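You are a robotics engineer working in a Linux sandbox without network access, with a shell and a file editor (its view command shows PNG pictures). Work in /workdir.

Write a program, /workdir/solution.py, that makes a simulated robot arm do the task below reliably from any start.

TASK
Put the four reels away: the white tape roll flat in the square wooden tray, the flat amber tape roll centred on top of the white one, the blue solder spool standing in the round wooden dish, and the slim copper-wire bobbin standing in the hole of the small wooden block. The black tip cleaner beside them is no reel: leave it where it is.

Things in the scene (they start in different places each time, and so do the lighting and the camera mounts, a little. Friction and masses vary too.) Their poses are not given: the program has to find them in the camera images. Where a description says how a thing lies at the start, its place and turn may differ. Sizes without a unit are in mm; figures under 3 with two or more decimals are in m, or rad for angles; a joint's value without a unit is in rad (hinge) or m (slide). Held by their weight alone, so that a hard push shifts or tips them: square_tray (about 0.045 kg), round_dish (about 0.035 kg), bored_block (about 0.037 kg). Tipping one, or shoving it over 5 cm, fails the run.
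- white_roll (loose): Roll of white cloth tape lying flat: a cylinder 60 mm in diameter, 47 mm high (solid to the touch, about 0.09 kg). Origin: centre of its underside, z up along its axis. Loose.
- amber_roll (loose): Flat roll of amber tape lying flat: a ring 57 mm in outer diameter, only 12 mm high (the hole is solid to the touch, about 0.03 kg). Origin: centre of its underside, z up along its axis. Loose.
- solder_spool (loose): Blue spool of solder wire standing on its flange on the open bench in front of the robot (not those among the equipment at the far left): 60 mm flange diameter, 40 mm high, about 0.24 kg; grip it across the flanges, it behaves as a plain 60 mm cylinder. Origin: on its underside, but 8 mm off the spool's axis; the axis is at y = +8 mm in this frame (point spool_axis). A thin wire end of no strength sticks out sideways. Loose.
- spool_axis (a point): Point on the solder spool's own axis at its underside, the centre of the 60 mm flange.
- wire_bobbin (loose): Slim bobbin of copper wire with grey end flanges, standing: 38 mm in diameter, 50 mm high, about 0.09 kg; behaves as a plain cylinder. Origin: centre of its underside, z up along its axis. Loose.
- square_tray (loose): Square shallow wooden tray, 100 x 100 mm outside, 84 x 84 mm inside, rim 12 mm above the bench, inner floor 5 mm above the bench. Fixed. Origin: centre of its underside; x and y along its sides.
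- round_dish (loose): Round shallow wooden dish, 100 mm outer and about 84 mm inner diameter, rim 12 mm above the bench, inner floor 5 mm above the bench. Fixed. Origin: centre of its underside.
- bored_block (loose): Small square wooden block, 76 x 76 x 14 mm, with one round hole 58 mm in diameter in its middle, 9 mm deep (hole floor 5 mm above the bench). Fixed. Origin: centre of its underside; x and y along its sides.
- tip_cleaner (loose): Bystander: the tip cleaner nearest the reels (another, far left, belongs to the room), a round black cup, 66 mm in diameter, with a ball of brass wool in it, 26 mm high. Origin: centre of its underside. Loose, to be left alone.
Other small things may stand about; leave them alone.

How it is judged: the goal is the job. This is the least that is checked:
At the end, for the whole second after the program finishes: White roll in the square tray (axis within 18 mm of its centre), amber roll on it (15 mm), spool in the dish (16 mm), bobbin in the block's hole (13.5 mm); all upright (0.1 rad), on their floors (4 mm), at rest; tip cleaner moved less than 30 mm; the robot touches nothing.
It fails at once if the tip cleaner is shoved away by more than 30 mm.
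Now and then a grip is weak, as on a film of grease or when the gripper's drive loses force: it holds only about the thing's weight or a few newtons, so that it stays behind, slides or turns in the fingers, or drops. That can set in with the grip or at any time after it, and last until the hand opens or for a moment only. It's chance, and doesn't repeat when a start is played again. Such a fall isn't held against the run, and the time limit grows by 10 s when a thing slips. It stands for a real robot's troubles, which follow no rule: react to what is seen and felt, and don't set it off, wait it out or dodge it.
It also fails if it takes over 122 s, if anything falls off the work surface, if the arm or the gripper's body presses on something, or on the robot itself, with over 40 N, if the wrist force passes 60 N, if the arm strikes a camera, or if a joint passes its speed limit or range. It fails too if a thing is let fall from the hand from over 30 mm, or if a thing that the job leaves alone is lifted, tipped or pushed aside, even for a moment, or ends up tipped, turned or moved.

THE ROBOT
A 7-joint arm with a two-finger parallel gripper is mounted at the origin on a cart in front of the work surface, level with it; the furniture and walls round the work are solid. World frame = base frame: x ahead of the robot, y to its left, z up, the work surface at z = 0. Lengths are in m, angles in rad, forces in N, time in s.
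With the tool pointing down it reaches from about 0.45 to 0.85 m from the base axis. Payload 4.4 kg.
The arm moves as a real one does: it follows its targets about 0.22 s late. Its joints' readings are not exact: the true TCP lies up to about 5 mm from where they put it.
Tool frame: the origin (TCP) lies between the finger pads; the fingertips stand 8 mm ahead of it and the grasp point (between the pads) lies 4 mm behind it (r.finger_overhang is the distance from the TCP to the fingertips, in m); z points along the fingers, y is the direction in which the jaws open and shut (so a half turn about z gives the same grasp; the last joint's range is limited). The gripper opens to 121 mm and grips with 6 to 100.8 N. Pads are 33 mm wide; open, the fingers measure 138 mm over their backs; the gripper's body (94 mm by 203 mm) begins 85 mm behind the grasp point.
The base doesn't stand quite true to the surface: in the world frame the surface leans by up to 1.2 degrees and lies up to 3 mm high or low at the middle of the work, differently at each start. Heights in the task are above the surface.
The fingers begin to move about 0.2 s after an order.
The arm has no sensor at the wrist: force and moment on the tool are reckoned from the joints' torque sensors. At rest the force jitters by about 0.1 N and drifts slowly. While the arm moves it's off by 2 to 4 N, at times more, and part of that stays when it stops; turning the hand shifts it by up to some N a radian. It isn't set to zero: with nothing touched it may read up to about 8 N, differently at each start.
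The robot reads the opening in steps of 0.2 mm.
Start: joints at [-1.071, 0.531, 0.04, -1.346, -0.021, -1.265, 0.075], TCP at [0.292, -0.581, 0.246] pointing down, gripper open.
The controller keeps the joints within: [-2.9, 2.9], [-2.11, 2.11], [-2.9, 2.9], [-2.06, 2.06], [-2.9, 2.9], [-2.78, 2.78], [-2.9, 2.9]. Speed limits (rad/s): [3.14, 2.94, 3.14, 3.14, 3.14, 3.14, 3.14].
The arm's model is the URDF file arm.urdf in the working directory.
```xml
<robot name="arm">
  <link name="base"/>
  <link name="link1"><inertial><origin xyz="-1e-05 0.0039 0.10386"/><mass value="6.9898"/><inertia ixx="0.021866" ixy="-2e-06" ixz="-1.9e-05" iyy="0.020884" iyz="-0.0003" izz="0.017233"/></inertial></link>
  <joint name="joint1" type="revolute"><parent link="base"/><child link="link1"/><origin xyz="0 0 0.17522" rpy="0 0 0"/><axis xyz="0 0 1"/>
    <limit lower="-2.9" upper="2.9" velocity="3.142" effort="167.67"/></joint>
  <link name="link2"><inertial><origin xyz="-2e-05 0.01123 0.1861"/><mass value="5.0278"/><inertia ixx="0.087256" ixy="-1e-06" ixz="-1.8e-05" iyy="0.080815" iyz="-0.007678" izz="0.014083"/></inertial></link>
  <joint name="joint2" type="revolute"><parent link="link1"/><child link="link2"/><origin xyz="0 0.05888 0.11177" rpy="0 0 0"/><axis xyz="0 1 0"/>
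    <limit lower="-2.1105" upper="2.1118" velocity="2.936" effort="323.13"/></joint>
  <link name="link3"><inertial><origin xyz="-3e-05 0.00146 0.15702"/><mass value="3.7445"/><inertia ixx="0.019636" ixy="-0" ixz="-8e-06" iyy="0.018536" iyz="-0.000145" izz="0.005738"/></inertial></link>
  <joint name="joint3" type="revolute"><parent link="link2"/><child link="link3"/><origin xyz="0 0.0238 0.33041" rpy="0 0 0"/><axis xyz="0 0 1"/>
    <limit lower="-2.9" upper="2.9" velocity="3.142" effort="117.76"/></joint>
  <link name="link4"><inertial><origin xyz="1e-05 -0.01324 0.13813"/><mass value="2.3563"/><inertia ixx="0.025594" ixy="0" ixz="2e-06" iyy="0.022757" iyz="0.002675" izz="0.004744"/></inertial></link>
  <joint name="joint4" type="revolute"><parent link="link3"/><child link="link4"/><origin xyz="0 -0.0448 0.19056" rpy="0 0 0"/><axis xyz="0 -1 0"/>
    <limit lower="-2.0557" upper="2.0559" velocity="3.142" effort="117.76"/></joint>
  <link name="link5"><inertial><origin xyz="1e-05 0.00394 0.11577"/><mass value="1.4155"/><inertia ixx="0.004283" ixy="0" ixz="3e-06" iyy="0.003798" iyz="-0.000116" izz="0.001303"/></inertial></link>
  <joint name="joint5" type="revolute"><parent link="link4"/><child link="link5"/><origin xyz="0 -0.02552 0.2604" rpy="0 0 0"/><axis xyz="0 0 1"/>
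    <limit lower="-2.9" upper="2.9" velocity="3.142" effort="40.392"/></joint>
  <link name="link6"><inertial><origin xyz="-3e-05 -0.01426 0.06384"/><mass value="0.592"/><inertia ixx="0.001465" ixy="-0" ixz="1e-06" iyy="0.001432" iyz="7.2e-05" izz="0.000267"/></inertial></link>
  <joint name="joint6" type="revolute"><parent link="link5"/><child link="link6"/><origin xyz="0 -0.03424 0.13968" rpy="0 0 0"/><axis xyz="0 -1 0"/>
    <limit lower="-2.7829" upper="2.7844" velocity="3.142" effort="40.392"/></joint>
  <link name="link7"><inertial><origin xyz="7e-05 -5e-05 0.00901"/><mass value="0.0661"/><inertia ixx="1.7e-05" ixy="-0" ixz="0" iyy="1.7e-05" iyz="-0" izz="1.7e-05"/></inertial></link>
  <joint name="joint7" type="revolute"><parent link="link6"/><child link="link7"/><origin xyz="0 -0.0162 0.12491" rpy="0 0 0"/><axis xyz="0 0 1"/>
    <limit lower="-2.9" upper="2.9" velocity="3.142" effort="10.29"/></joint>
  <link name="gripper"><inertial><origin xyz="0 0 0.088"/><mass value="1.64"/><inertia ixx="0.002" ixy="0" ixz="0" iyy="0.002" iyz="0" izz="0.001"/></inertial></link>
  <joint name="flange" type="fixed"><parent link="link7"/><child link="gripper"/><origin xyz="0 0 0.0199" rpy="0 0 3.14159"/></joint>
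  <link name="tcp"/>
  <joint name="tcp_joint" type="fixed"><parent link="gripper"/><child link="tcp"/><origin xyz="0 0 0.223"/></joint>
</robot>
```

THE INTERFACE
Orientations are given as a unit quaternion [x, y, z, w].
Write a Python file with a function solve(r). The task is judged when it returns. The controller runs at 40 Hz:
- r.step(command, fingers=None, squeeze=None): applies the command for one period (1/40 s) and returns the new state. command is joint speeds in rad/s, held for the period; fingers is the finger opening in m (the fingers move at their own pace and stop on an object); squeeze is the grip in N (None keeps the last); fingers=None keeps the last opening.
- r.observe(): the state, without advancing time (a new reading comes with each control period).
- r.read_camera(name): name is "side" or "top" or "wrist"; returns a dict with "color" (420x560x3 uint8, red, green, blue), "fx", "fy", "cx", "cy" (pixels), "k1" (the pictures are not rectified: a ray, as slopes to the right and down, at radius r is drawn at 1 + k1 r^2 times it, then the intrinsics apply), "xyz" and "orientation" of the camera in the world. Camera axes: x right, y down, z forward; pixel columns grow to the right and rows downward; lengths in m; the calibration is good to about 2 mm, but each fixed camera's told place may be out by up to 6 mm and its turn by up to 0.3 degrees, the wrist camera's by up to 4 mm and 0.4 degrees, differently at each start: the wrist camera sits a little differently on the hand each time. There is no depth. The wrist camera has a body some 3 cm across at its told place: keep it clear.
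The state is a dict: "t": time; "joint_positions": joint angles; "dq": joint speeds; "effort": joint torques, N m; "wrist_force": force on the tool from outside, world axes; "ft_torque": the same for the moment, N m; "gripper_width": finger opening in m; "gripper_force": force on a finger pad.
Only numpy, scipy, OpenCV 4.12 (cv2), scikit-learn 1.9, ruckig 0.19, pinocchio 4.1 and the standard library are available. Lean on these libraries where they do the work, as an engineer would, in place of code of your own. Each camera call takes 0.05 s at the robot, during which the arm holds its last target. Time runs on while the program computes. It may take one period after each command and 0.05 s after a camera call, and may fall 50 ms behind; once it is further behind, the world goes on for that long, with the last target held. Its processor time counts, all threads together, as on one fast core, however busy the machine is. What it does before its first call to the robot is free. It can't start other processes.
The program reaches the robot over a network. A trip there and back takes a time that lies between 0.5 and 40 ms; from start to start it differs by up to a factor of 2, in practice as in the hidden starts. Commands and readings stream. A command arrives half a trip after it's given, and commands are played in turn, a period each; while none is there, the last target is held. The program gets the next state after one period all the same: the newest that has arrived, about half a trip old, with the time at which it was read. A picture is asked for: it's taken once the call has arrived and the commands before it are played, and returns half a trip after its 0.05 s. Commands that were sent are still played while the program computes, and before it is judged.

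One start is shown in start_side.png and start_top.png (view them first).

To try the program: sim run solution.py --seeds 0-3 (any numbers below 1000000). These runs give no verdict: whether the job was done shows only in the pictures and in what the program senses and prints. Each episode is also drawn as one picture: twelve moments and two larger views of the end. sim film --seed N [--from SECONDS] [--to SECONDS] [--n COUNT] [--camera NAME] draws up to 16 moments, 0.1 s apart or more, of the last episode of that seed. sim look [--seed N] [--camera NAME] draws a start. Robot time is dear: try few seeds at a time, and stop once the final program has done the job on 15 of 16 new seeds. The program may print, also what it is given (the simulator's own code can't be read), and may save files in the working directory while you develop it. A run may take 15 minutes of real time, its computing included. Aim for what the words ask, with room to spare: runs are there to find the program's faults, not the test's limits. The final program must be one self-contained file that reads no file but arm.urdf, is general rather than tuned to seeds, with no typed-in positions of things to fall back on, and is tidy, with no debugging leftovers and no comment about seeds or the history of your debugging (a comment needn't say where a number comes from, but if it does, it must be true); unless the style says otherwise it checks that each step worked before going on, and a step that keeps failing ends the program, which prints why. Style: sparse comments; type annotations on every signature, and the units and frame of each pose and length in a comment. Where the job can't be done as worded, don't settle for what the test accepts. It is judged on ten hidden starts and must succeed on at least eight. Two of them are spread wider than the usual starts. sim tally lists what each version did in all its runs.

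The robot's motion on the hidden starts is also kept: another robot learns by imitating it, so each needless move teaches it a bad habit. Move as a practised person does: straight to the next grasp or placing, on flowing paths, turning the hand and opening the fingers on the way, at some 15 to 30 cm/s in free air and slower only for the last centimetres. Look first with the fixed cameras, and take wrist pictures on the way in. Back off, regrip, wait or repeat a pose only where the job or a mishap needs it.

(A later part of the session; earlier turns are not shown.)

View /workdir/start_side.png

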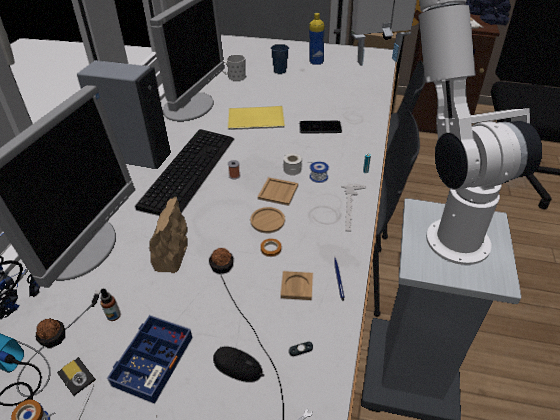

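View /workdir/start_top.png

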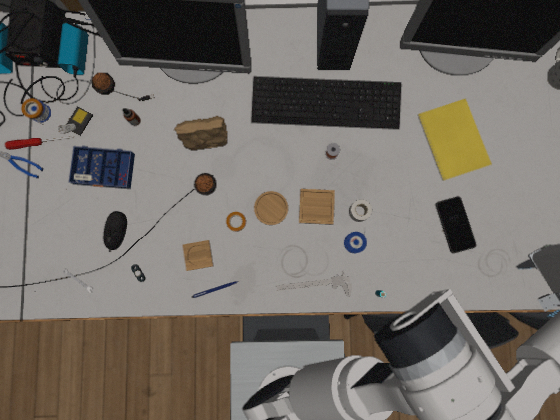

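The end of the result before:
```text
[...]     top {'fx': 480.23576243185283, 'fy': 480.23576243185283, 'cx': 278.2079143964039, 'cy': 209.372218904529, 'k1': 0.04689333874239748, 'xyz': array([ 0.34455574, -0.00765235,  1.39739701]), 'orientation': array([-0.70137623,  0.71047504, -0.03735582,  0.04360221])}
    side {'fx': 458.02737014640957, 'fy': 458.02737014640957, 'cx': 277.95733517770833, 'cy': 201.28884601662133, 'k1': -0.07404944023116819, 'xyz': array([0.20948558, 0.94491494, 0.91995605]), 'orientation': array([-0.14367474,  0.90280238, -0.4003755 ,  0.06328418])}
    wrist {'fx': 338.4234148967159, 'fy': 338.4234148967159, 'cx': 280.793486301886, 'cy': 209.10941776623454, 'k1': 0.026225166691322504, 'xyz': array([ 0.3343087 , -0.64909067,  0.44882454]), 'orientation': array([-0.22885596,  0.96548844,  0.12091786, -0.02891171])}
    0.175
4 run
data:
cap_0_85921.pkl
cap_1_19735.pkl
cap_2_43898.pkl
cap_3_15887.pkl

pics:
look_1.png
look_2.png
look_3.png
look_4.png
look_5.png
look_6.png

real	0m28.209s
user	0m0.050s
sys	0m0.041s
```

```bash
cd /workdir; (for s in $(seq 10 33); do p=$(sim look --seed $s --camera top | awk '{print $2}'); cp $p data/top_$s.png; done) > /dev/null 2>&1 &
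cat > dev/common.py <<'E'
import pickle,glob,cv2,numpy as np
from scipy.spatial.transform import Rotation as Ro
def proj(c,P):
    q=(np.asarray(P)-c['xyz'])@Ro.from_quat(c['orientation']).as_matrix()
    s=q[...,:2]/q[...,2:]; s=s*(1+c['k1']*(s**2).sum(-1,keepdims=True))
    return s*[c['fx'],c['fy']]+[c['cx'],c['cy']]
def ortho(c,z=0,res=0.001,x=(0.25,1.0),y=(-0.55,0.55)):
    X,Y=np.meshgrid(np.arange(x[1],x[0],-res),np.arange(y[1],y[0],-res),indexing='ij')
    uv=proj(c,np.stack([X,Y,X*0+z],-1)).astype('f4')
    return cv2.remap(c['color'],uv[...,0],uv[...,1],cv2.INTER_CUBIC)
E
python3 -c "
import sys;sys.path.insert(0,'dev')
from common import *
o=[]
for f in sorted(glob.glob('data/cap*'))[:2]:
    d=pickle.load(open(f,'rb'))
    o.append(np.hstack([ortho(d['top']),ortho(d['side'])]))
cv2.imwrite('m.png',np.vstack(o)[...,::-1])
import pinocchio as pin
m=pin.buildModelFromUrdf('arm.urdf');D=m.createData()
for f in sorted(glob.glob('data/cap*')):
    d=pickle.load(open(f,'rb'))
    pin.framesForwardKinematics(m,D,d['state']['joint_positions']);T=D.oMf[m.getFrameId('tcp')]
    print(T.translation,T.rotation.round(3)); c=d['wrist']
    print(T.rotation.T@(c['xyz']-T.translation),(T.rotation.T@Ro.from_quat(c['orientation']).as_matrix()).round(4))
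"
```

View /workdir/m.png

```text
[ 0.29203472 -0.58068783  0.24645762] [[ 0.449 -0.893  0.   ]
 [-0.893 -0.449  0.   ]
 [-0.    -0.    -1.   ]]
[ 0.08027925 -0.00705933 -0.20268009] [[-4.000e-04 -9.693e-01 -2.460e-01]
 [ 1.000e+00 -6.000e-04  5.000e-04]
 [-6.000e-04 -2.460e-01  9.693e-01]]
[ 0.29189998 -0.58040543  0.24620526] [[ 0.449 -0.893 -0.   ]
 [-0.893 -0.449  0.001]
 [-0.001 -0.    -1.   ]]
[ 0.08027452 -0.00705668 -0.20267447] [[-4.000e-04 -9.693e-01 -2.460e-01]
 [ 1.000e+00 -6.000e-04  5.000e-04]
 [-6.000e-04 -2.460e-01  9.693e-01]]
[ 0.2920449  -0.5806864   0.24645563] [[ 0.449 -0.893  0.   ]
 [-0.893 -0.449  0.   ]
 [-0.    -0.    -1.   ]]
[ 0.0802764  -0.00705194 -0.20268397] [[-4.000e-04 -9.693e-01 -2.460e-01]
 [ 1.000e+00 -6.000e-04  5.000e-04]
 [-6.000e-04 -2.460e-01  9.693e-01]]
[ 0.29183719 -0.58039995  0.24576992] [[ 0.449 -0.893 -0.001]
 [-0.893 -0.449  0.001]
 [-0.001 -0.    -1.   ]]
[ 0.08027581 -0.00705991 -0.20267251] [[-4.000e-04 -9.693e-01 -2.460e-01]
 [ 1.000e+00 -6.000e-04  5.000e-04]
 [-6.000e-04 -2.460e-01  9.693e-01]]
```

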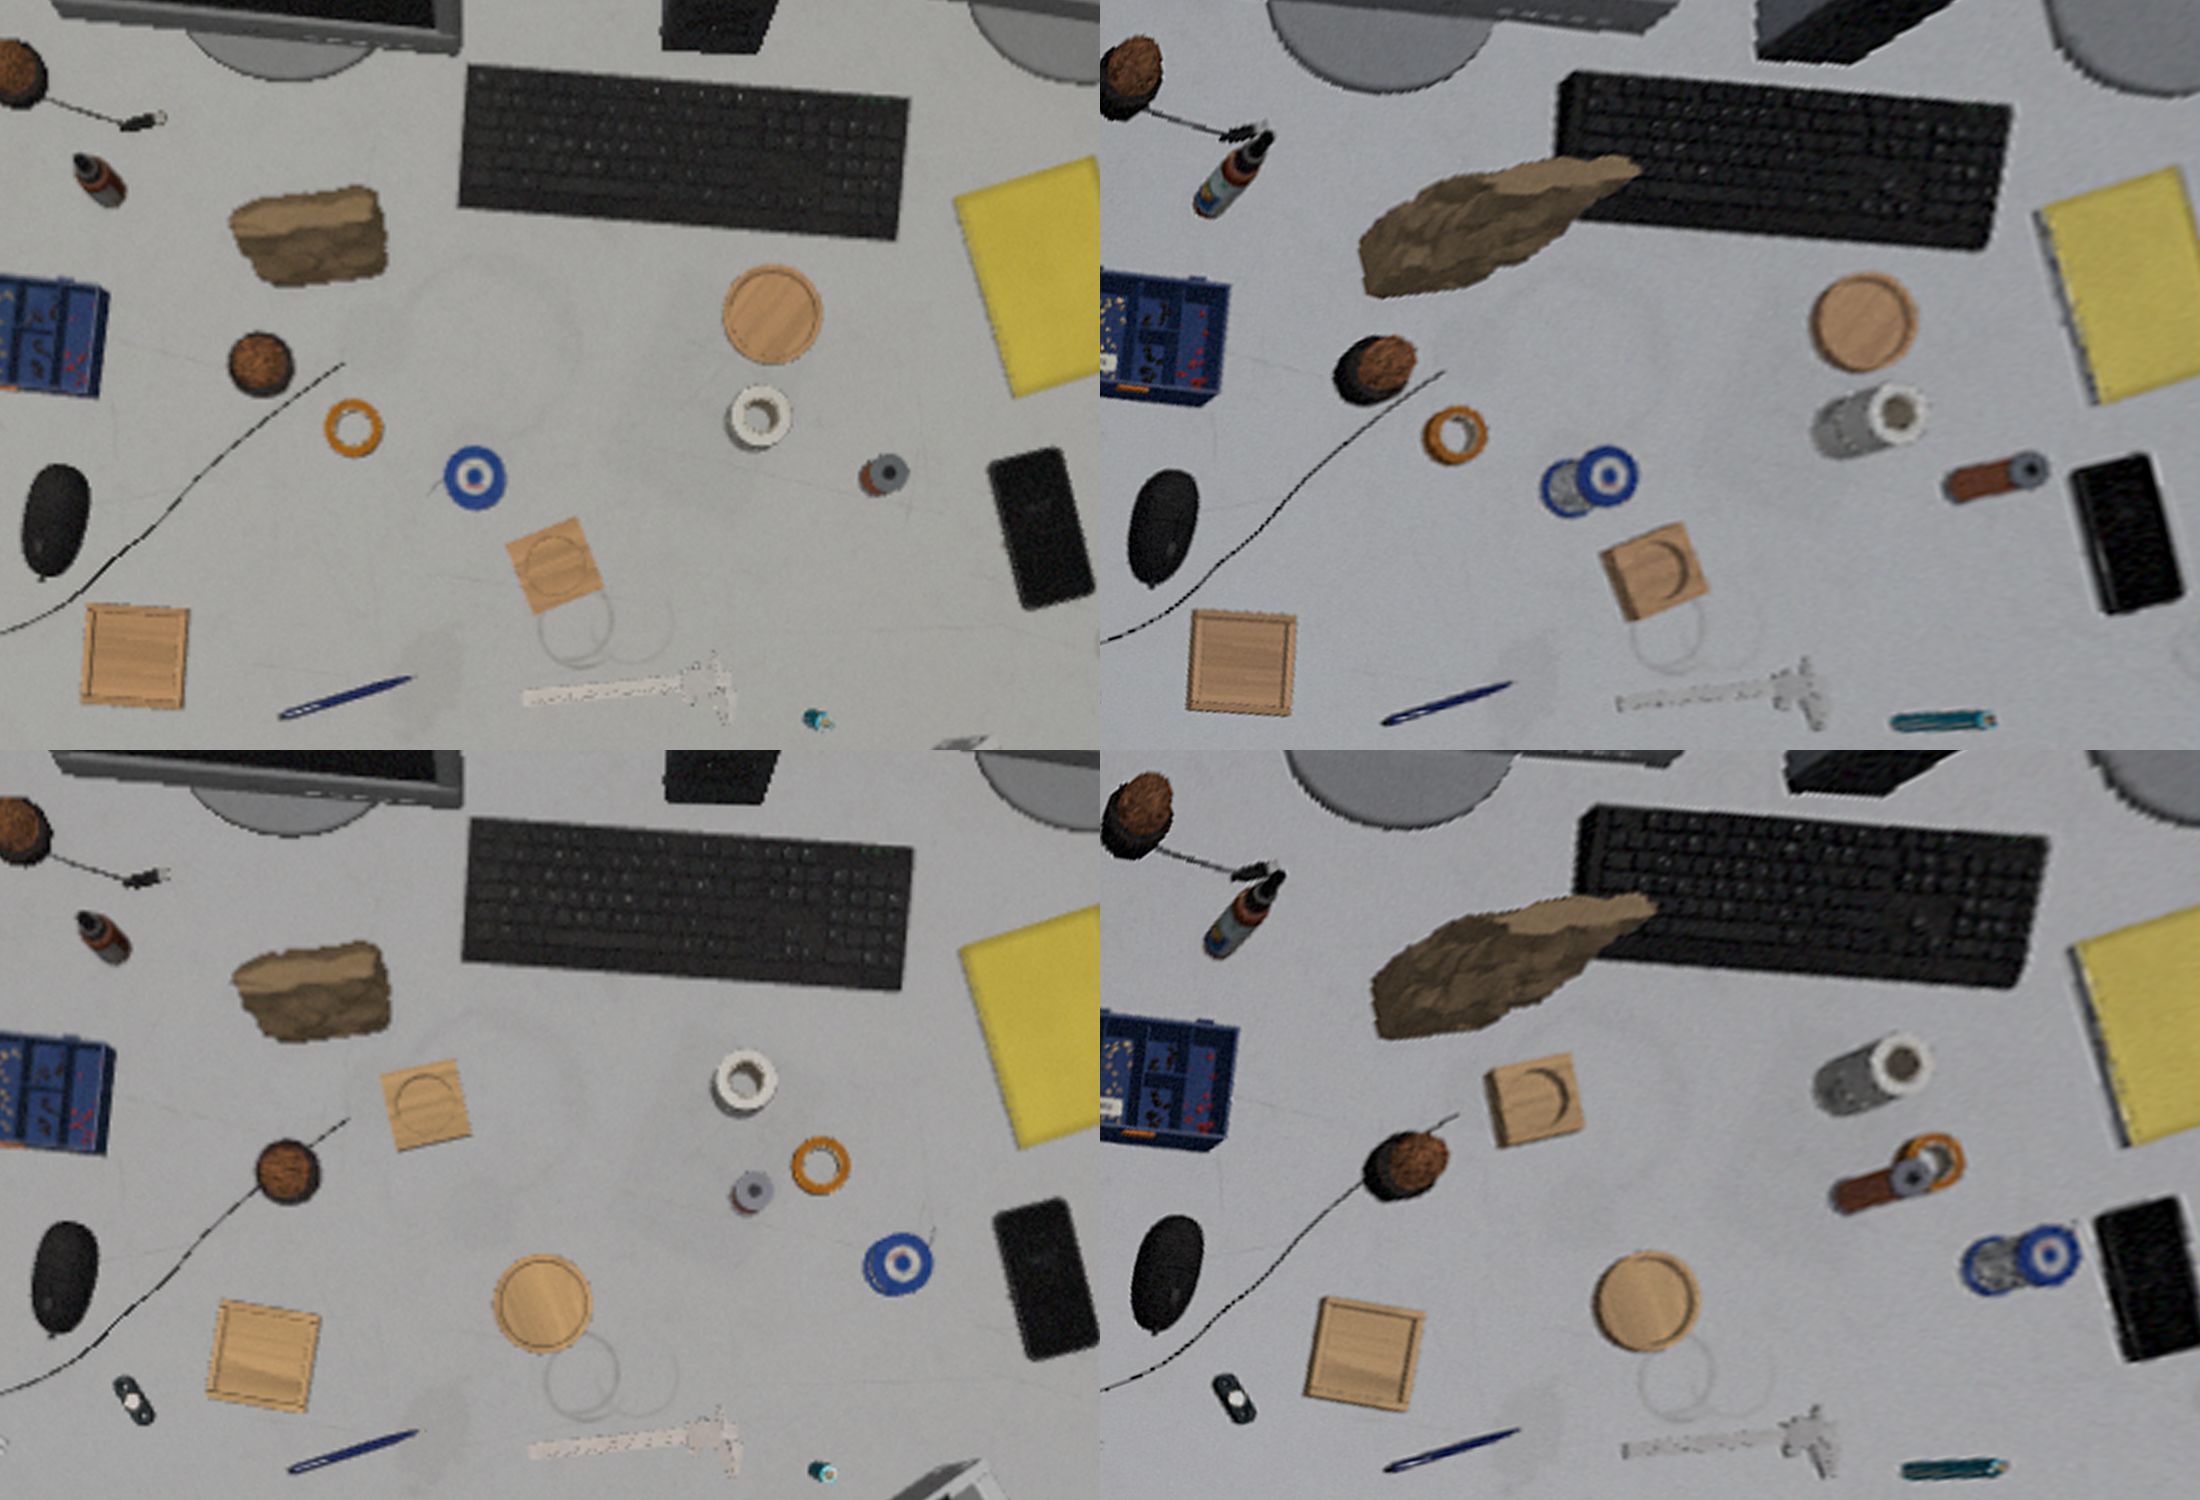

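```bash
cd /workdir; for i in $(seq 60); do [ -f data/top_33.png ] && break; sleep 10; done; ls data; python3 -c "
import cv2,numpy as np,glob
im=[cv2.resize(cv2.imread(f)[90:330,90:490],None,fx=1.25,fy=1.25) for f in sorted(glob.glob('data/top_*'))]
cv2.imwrite('m.png',np.vstack([np.hstack(im[i:i+4]) for i in range(0,len(im)//4*4,4)]))"
```

View /workdir/m.png

```text
cap_0_85921.pkl
cap_1_19735.pkl
cap_2_43898.pkl
cap_3_15887.pkl
top_10.png
top_11.png
top_12.png
top_13.png
top_14.png
top_15.png
top_16.png
top_17.png
top_18.png
top_19.png
top_20.png
top_21.png
top_22.png
top_23.png
top_24.png
top_25.png
top_26.png
top_27.png
top_28.png
top_29.png
top_30.png
top_31.png
top_32.png
top_33.png
```

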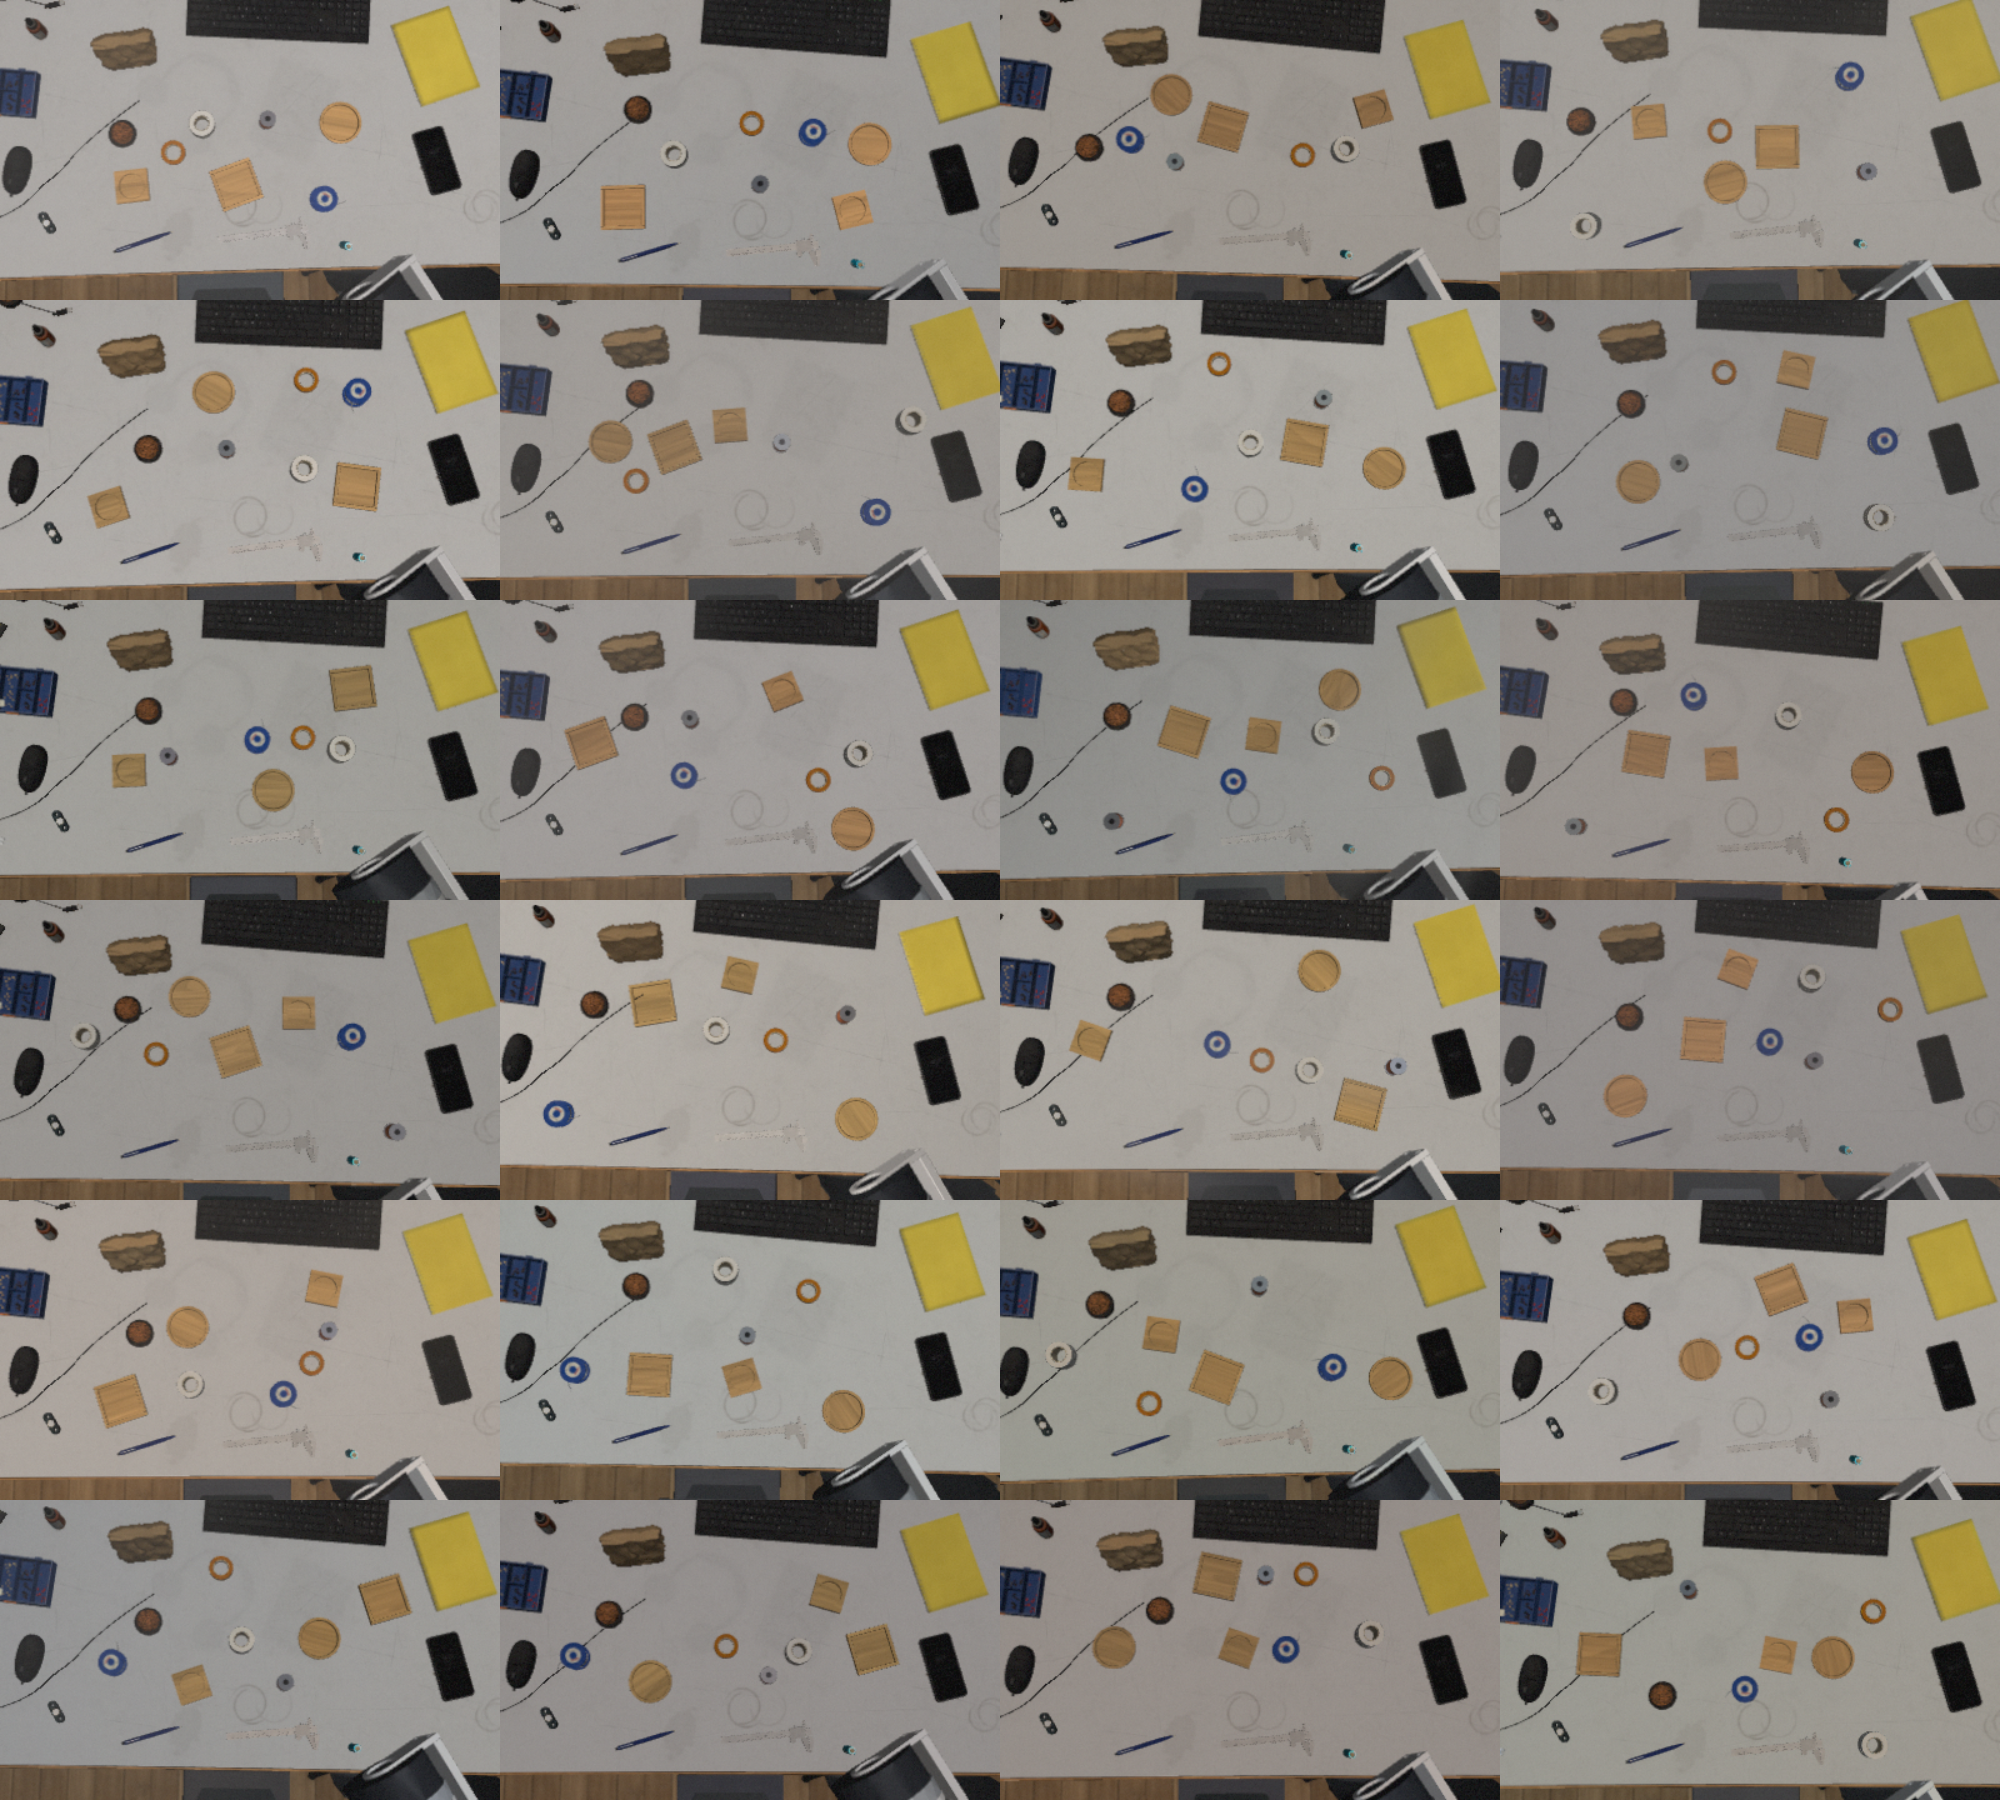

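```bash
cd /workdir; (for s in $(seq 10 33); do p=$(sim look --seed $s --camera side | awk '{print $2}'); cp $p data/side_$s.png; done) > /dev/null 2>&1 &
cat > dev/reach.py <<'E'
import pinocchio as pin, numpy as np
from scipy.optimize import minimize
m=pin.buildModelFromUrdf('arm.urdf');D=m.createData();F=m.getFrameId('tcp')
def fk(q):
    pin.framesForwardKinematics(m,D,q);return D.oMf[F].copy()
for z in (0.01,0.035,0.1,0.16):
  for j3 in (-1.2,-0.9,-0.6,-0.3,0,0.3,0.6,0.9,1.2):
    cons=lambda q:np.r_[fk(q).translation[1:]-[0,z],fk(q).rotation[:2,2],q[2]-j3,q[6]]
    r=minimize(lambda q:fk(q).translation[0],[-j3*.7,.3,j3,-1.9,0,-.9,0],constraints={'type':'eq','fun':cons},bounds=[(-2.8,2.8),(-2,2),(-2.8,2.8),(-2.03,2.03),(-2.8,2.8),(-2.7,2.7),(-2.8,2.8)])
    print(z,j3,round(r.fun,3),r.x.round(2), D.oMi[4].translation.round(2))
E
python3 dev/reach.py
python3 -c "
import sys;sys.path.insert(0,'dev')
from common import *
o=[]
for f in sorted(glob.glob('data/cap*')):
    d=pickle.load(open(f,'rb'));c=d['wrist']
    im=cv2.resize(c['color'][210:330,140:460],None,fx=4,fy=4,interpolation=cv2.INTER_NEAREST)
    c=dict(c);c['xyz']=np.array([0.08028,-0.00706,-0.20268]);c['orientation']=Ro.from_matrix([[-4e-4,-.9693,-.246],[1,-6e-4,5e-4],[-6e-4,-.246,.9693]]).as_quat()
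    for x in(-.0165,.0165):
      for y in(-.0605,.0605):
        for z in (.008,-.016):
          u=(proj(c,[x,y,z])-[140,210]+.5)*4; cv2.circle(im,tuple(u.astype(int)),3,(255,0,0),-1)
    o.append(im)
cv2.imwrite('m.png',np.vstack(o)[...,::-1])"
```

View /workdir/m.png

```text
0.01 -1.2 0.391 [ 0.74  1.12 -1.2  -2.03  1.29 -1.06  0.  ] [0.29 0.35 0.55]
0.01 -0.9 0.403 [ 0.65  0.88 -0.9  -2.03  1.03 -0.78  0.  ] [0.27 0.27 0.65]
0.01 -0.6 0.425 [ 0.49  0.72 -0.6  -2.03  0.71 -0.61  0.  ] [0.26 0.19 0.7 ]
0.01 -0.3 0.456 [ 0.3   0.62 -0.3  -2.03  0.35 -0.54  0.  ] [0.27 0.12 0.72]
0.01 0 0.49 [ 0.08  0.58  0.   -2.03  0.   -0.53  0.  ] [0.28 0.06 0.72]
0.01 0.3 0.522 [-0.15  0.57  0.3  -2.03 -0.3  -0.58  0.  ] [ 0.3  -0.    0.72]
0.01 0.6 0.55 [-0.37  0.61  0.6  -2.03 -0.55 -0.67  0.  ] [ 0.31 -0.07  0.7 ]
0.01 0.9 0.573 [-0.57  0.68  0.9  -2.03 -0.76 -0.8   0.  ] [ 0.33 -0.15  0.67]
0.01 1.2 0.589 [-0.74  0.82  1.2  -2.03 -0.95 -1.    0.  ] [ 0.35 -0.23  0.61]
0.035 -1.2 0.386 [ 0.75  1.05 -1.2  -2.03  1.21 -1.04  0.  ] [0.27 0.34 0.58]
0.035 -0.9 0.399 [ 0.67  0.81 -0.9  -2.03  0.93 -0.78  0.  ] [0.24 0.26 0.67]
0.035 -0.6 0.423 [ 0.51  0.66 -0.6  -2.03  0.62 -0.64  0.  ] [0.24 0.18 0.72]
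0.035 -0.3 0.453 [ 0.3   0.57 -0.3  -2.03  0.29 -0.58  0.  ] [0.25 0.12 0.73]
0.035 0 0.485 [ 0.08  0.53  0.   -2.03  0.   -0.58  0.  ] [0.26 0.06 0.74]
0.035 0.3 0.515 [-0.15  0.52  0.3  -2.03 -0.26 -0.62  0.  ] [ 0.27 -0.    0.73]
0.035 0.6 0.543 [-0.37  0.55  0.6  -2.03 -0.48 -0.7   0.  ] [ 0.29 -0.06  0.72]
0.035 0.9 0.566 [-0.57  0.63  0.9  -2.03 -0.68 -0.82  0.  ] [ 0.31 -0.13  0.69]
0.035 1.2 0.583 [-0.75  0.76  1.2  -2.03 -0.87 -0.99  0.  ] [ 0.33 -0.21  0.64]
0.1 -1.2 0.368 [ 0.83  0.84 -1.2  -2.03  0.97 -1.    0.  ] [0.2  0.31 0.67]
0.1 -0.9 0.385 [ 0.72  0.62 -0.9  -2.03  0.68 -0.82  0.  ] [0.17 0.22 0.73]
0.1 -0.6 0.409 [ 0.54  0.49 -0.6  -2.03  0.41 -0.74  0.  ] [0.17 0.16 0.76]
0.1 -0.3 0.436 [ 0.32  0.42 -0.3  -2.03  0.19 -0.71  0.  ] [0.18 0.1  0.77]
0.1 0 0.464 [ 0.08  0.39  0.   -2.03  0.   -0.72  0.  ] [0.19 0.05 0.77]
0.1 0.3 0.492 [-0.15  0.39  0.3  -2.03 -0.17 -0.75  0.  ] [0.21 0.01 0.76]
0.1 0.6 0.518 [-0.38  0.41  0.6  -2.03 -0.32 -0.79  0.  ] [ 0.23 -0.04  0.75]
0.1 0.9 0.541 [-0.59  0.47  0.9  -2.03 -0.48 -0.87  0.  ] [ 0.25 -0.1   0.74]
0.1 1.2 0.56 [-0.77  0.58  1.2  -2.03 -0.66 -0.99  0.  ] [ 0.28 -0.17  0.7 ]
0.16 -1.2 0.344 [ 0.94  0.63 -1.2  -2.03  0.71 -0.99  0.  ] [0.11 0.26 0.73]
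0.16 -0.9 0.364 [ 0.81  0.44 -0.9  -2.03  0.44 -0.88  0.  ] [0.09 0.17 0.77]
0.16 -0.6 0.386 [ 0.59  0.33 -0.6  -2.03  0.25 -0.85  0.  ] [0.1  0.12 0.79]
0.16 -0.3 0.41 [ 0.34  0.28 -0.3  -2.03  0.11 -0.85  0.  ] [0.11 0.08 0.79]
0.16 0 0.436 [ 0.09  0.26  0.   -2.03 -0.   -0.85  0.  ] [0.13 0.05 0.79]
0.16 0.3 0.462 [-0.16  0.26  0.3  -2.03 -0.1  -0.87  0.  ] [0.15 0.02 0.79]
0.16 0.6 0.487 [-0.4   0.27  0.6  -2.03 -0.2  -0.89  0.  ] [ 0.17 -0.02  0.78]
0.16 0.9 0.509 [-0.62  0.31  0.9  -2.03 -0.31 -0.93  0.  ] [ 0.19 -0.07  0.77]
0.16 1.2 0.529 [-0.81  0.4   1.2  -2.03 -0.44 -1.01  0.  ] [ 0.21 -0.13  0.75]
```

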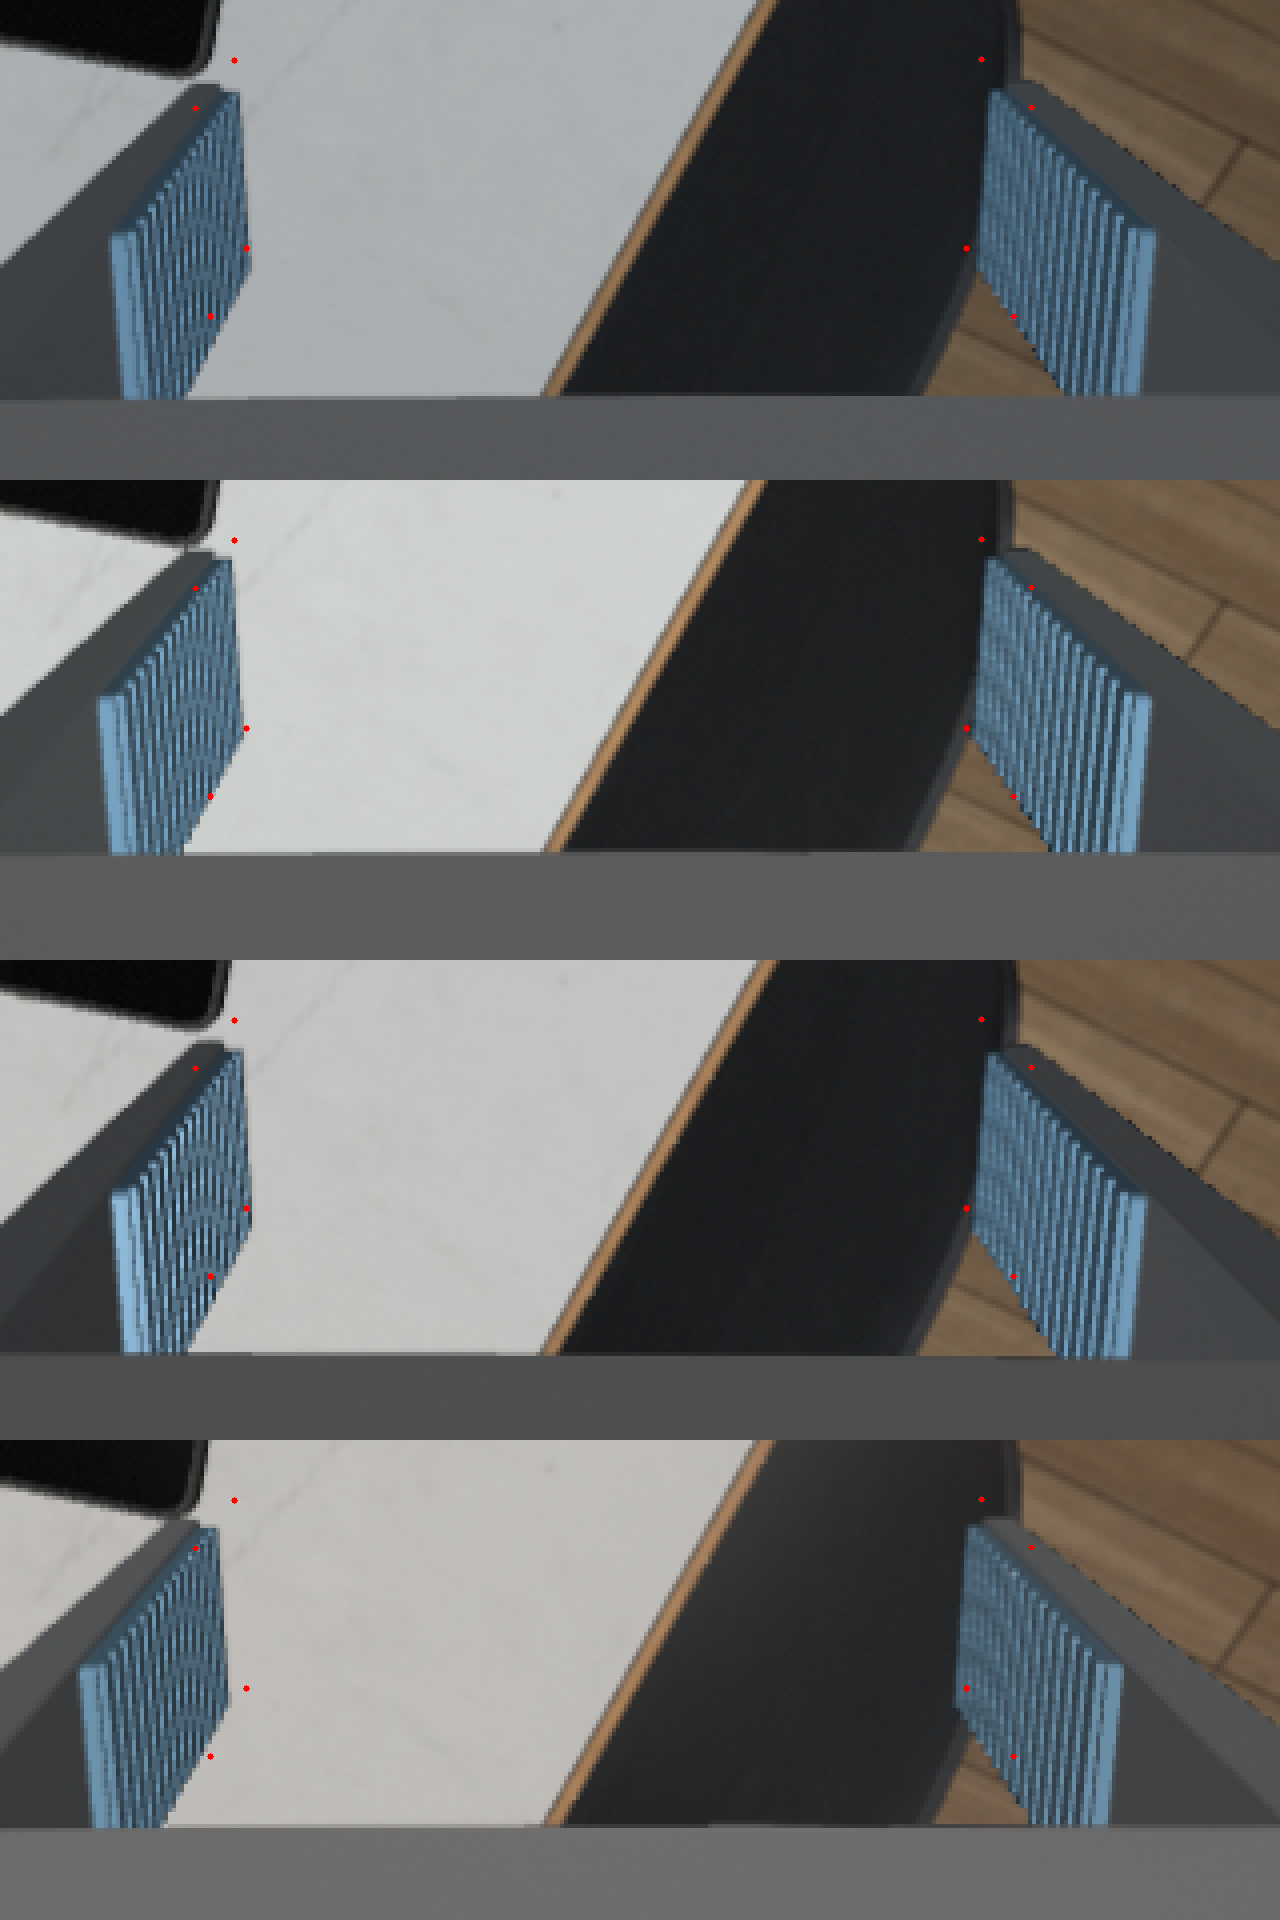

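```bash
cd /workdir; for i in $(seq 60); do [ -f data/side_33.png ] && break; sleep 10; done
cat > dev/reg.py <<'E'
import sys;sys.path.insert(0,'dev')
from common import *
from scipy.optimize import least_squares
ref=pickle.load(open('data/cap_0_85921.pkl','rb'))
def back(c,uv,z=0):
    s=(uv-[c['cx'],c['cy']])/[c['fx'],c['fy']];u=s.copy()
    for _ in range(8):u=s/(1+c['k1']*(u**2).sum(-1,keepdims=True))
    d=np.c_[u,np.ones(len(u))]@Ro.from_quat(c['orientation']).as_matrix().T
    return c['xyz']+d*((z-c['xyz'][2])/d[:,2:])
sift=cv2.SIFT_create(contrastThreshold=0.02)
def feats(im):
    g=cv2.resize(cv2.cvtColor(im,cv2.COLOR_RGB2GRAY),None,fx=2,fy=2,interpolation=cv2.INTER_CUBIC);k,d=sift.detectAndCompute(g,None);return (np.array([p.pt for p in k])+.5)/2-.5,d
R={n:feats(ref[n]['color']) for n in('top','side')}
for f in sorted(glob.glob('data/top_*.png')):
    s=f[9:-4];out={}
    for n in('top','side'):
        im=cv2.imread(f'data/{n}_{s}.png')[...,::-1].copy();p,d=feats(im);p0,d0=R[n]
        m=[a for a,b in cv2.BFMatcher().knnMatch(d0,d,k=2) if a.distance<.75*b.distance]
        P=back(ref[n],p0[[a.queryIdx for a in m]]);u=p[[a.trainIdx for a in m]]
        ok=(P[:,0]>.26)&(P[:,0]<.95)&(abs(P[:,1])<.8)&(np.linalg.norm(proj(ref[n],P)-u,axis=1)<40);P=P[ok];u=u[ok]
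        def cam(x):
            c=dict(ref[n]);c['xyz']=c['xyz']+x[:3];c['orientation']=(Ro.from_rotvec(x[3:])*Ro.from_quat(c['orientation'])).as_quat();c['color']=im;return c
        x=np.zeros(6)
        for sc in(5,.7): x=least_squares(lambda x:np.r_[(proj(cam(x),P)-u).ravel(),x/.04],x,loss='cauchy',f_scale=sc).x
        out[n]=cam(x)
    pickle.dump(out,open(f'data/look_{s}.pkl','wb'))
E
python3 dev/reg.py
python3 -c "
import sys;sys.path.insert(0,'dev')
from common import *
o=[]
for f in ['data/look_%d.pkl'%i for i in (15,24,20,17,25,30)]:
    d=pickle.load(open(f,'rb'))
    t=d['top']['color'];s=d['side']['color']
    o.append(np.hstack([cv2.resize(t[140:290,130:450],None,fx=3,fy=3,interpolation=cv2.INTER_NEAREST),cv2.resize(s[130:355,170:370],None,fx=2,fy=2,interpolation=cv2.INTER_NEAREST)]))
cv2.imwrite('m.png',np.hstack([np.vstack(o[:3]),np.vstack(o[3:])])[...,::-1])"
```

View /workdir/m.png

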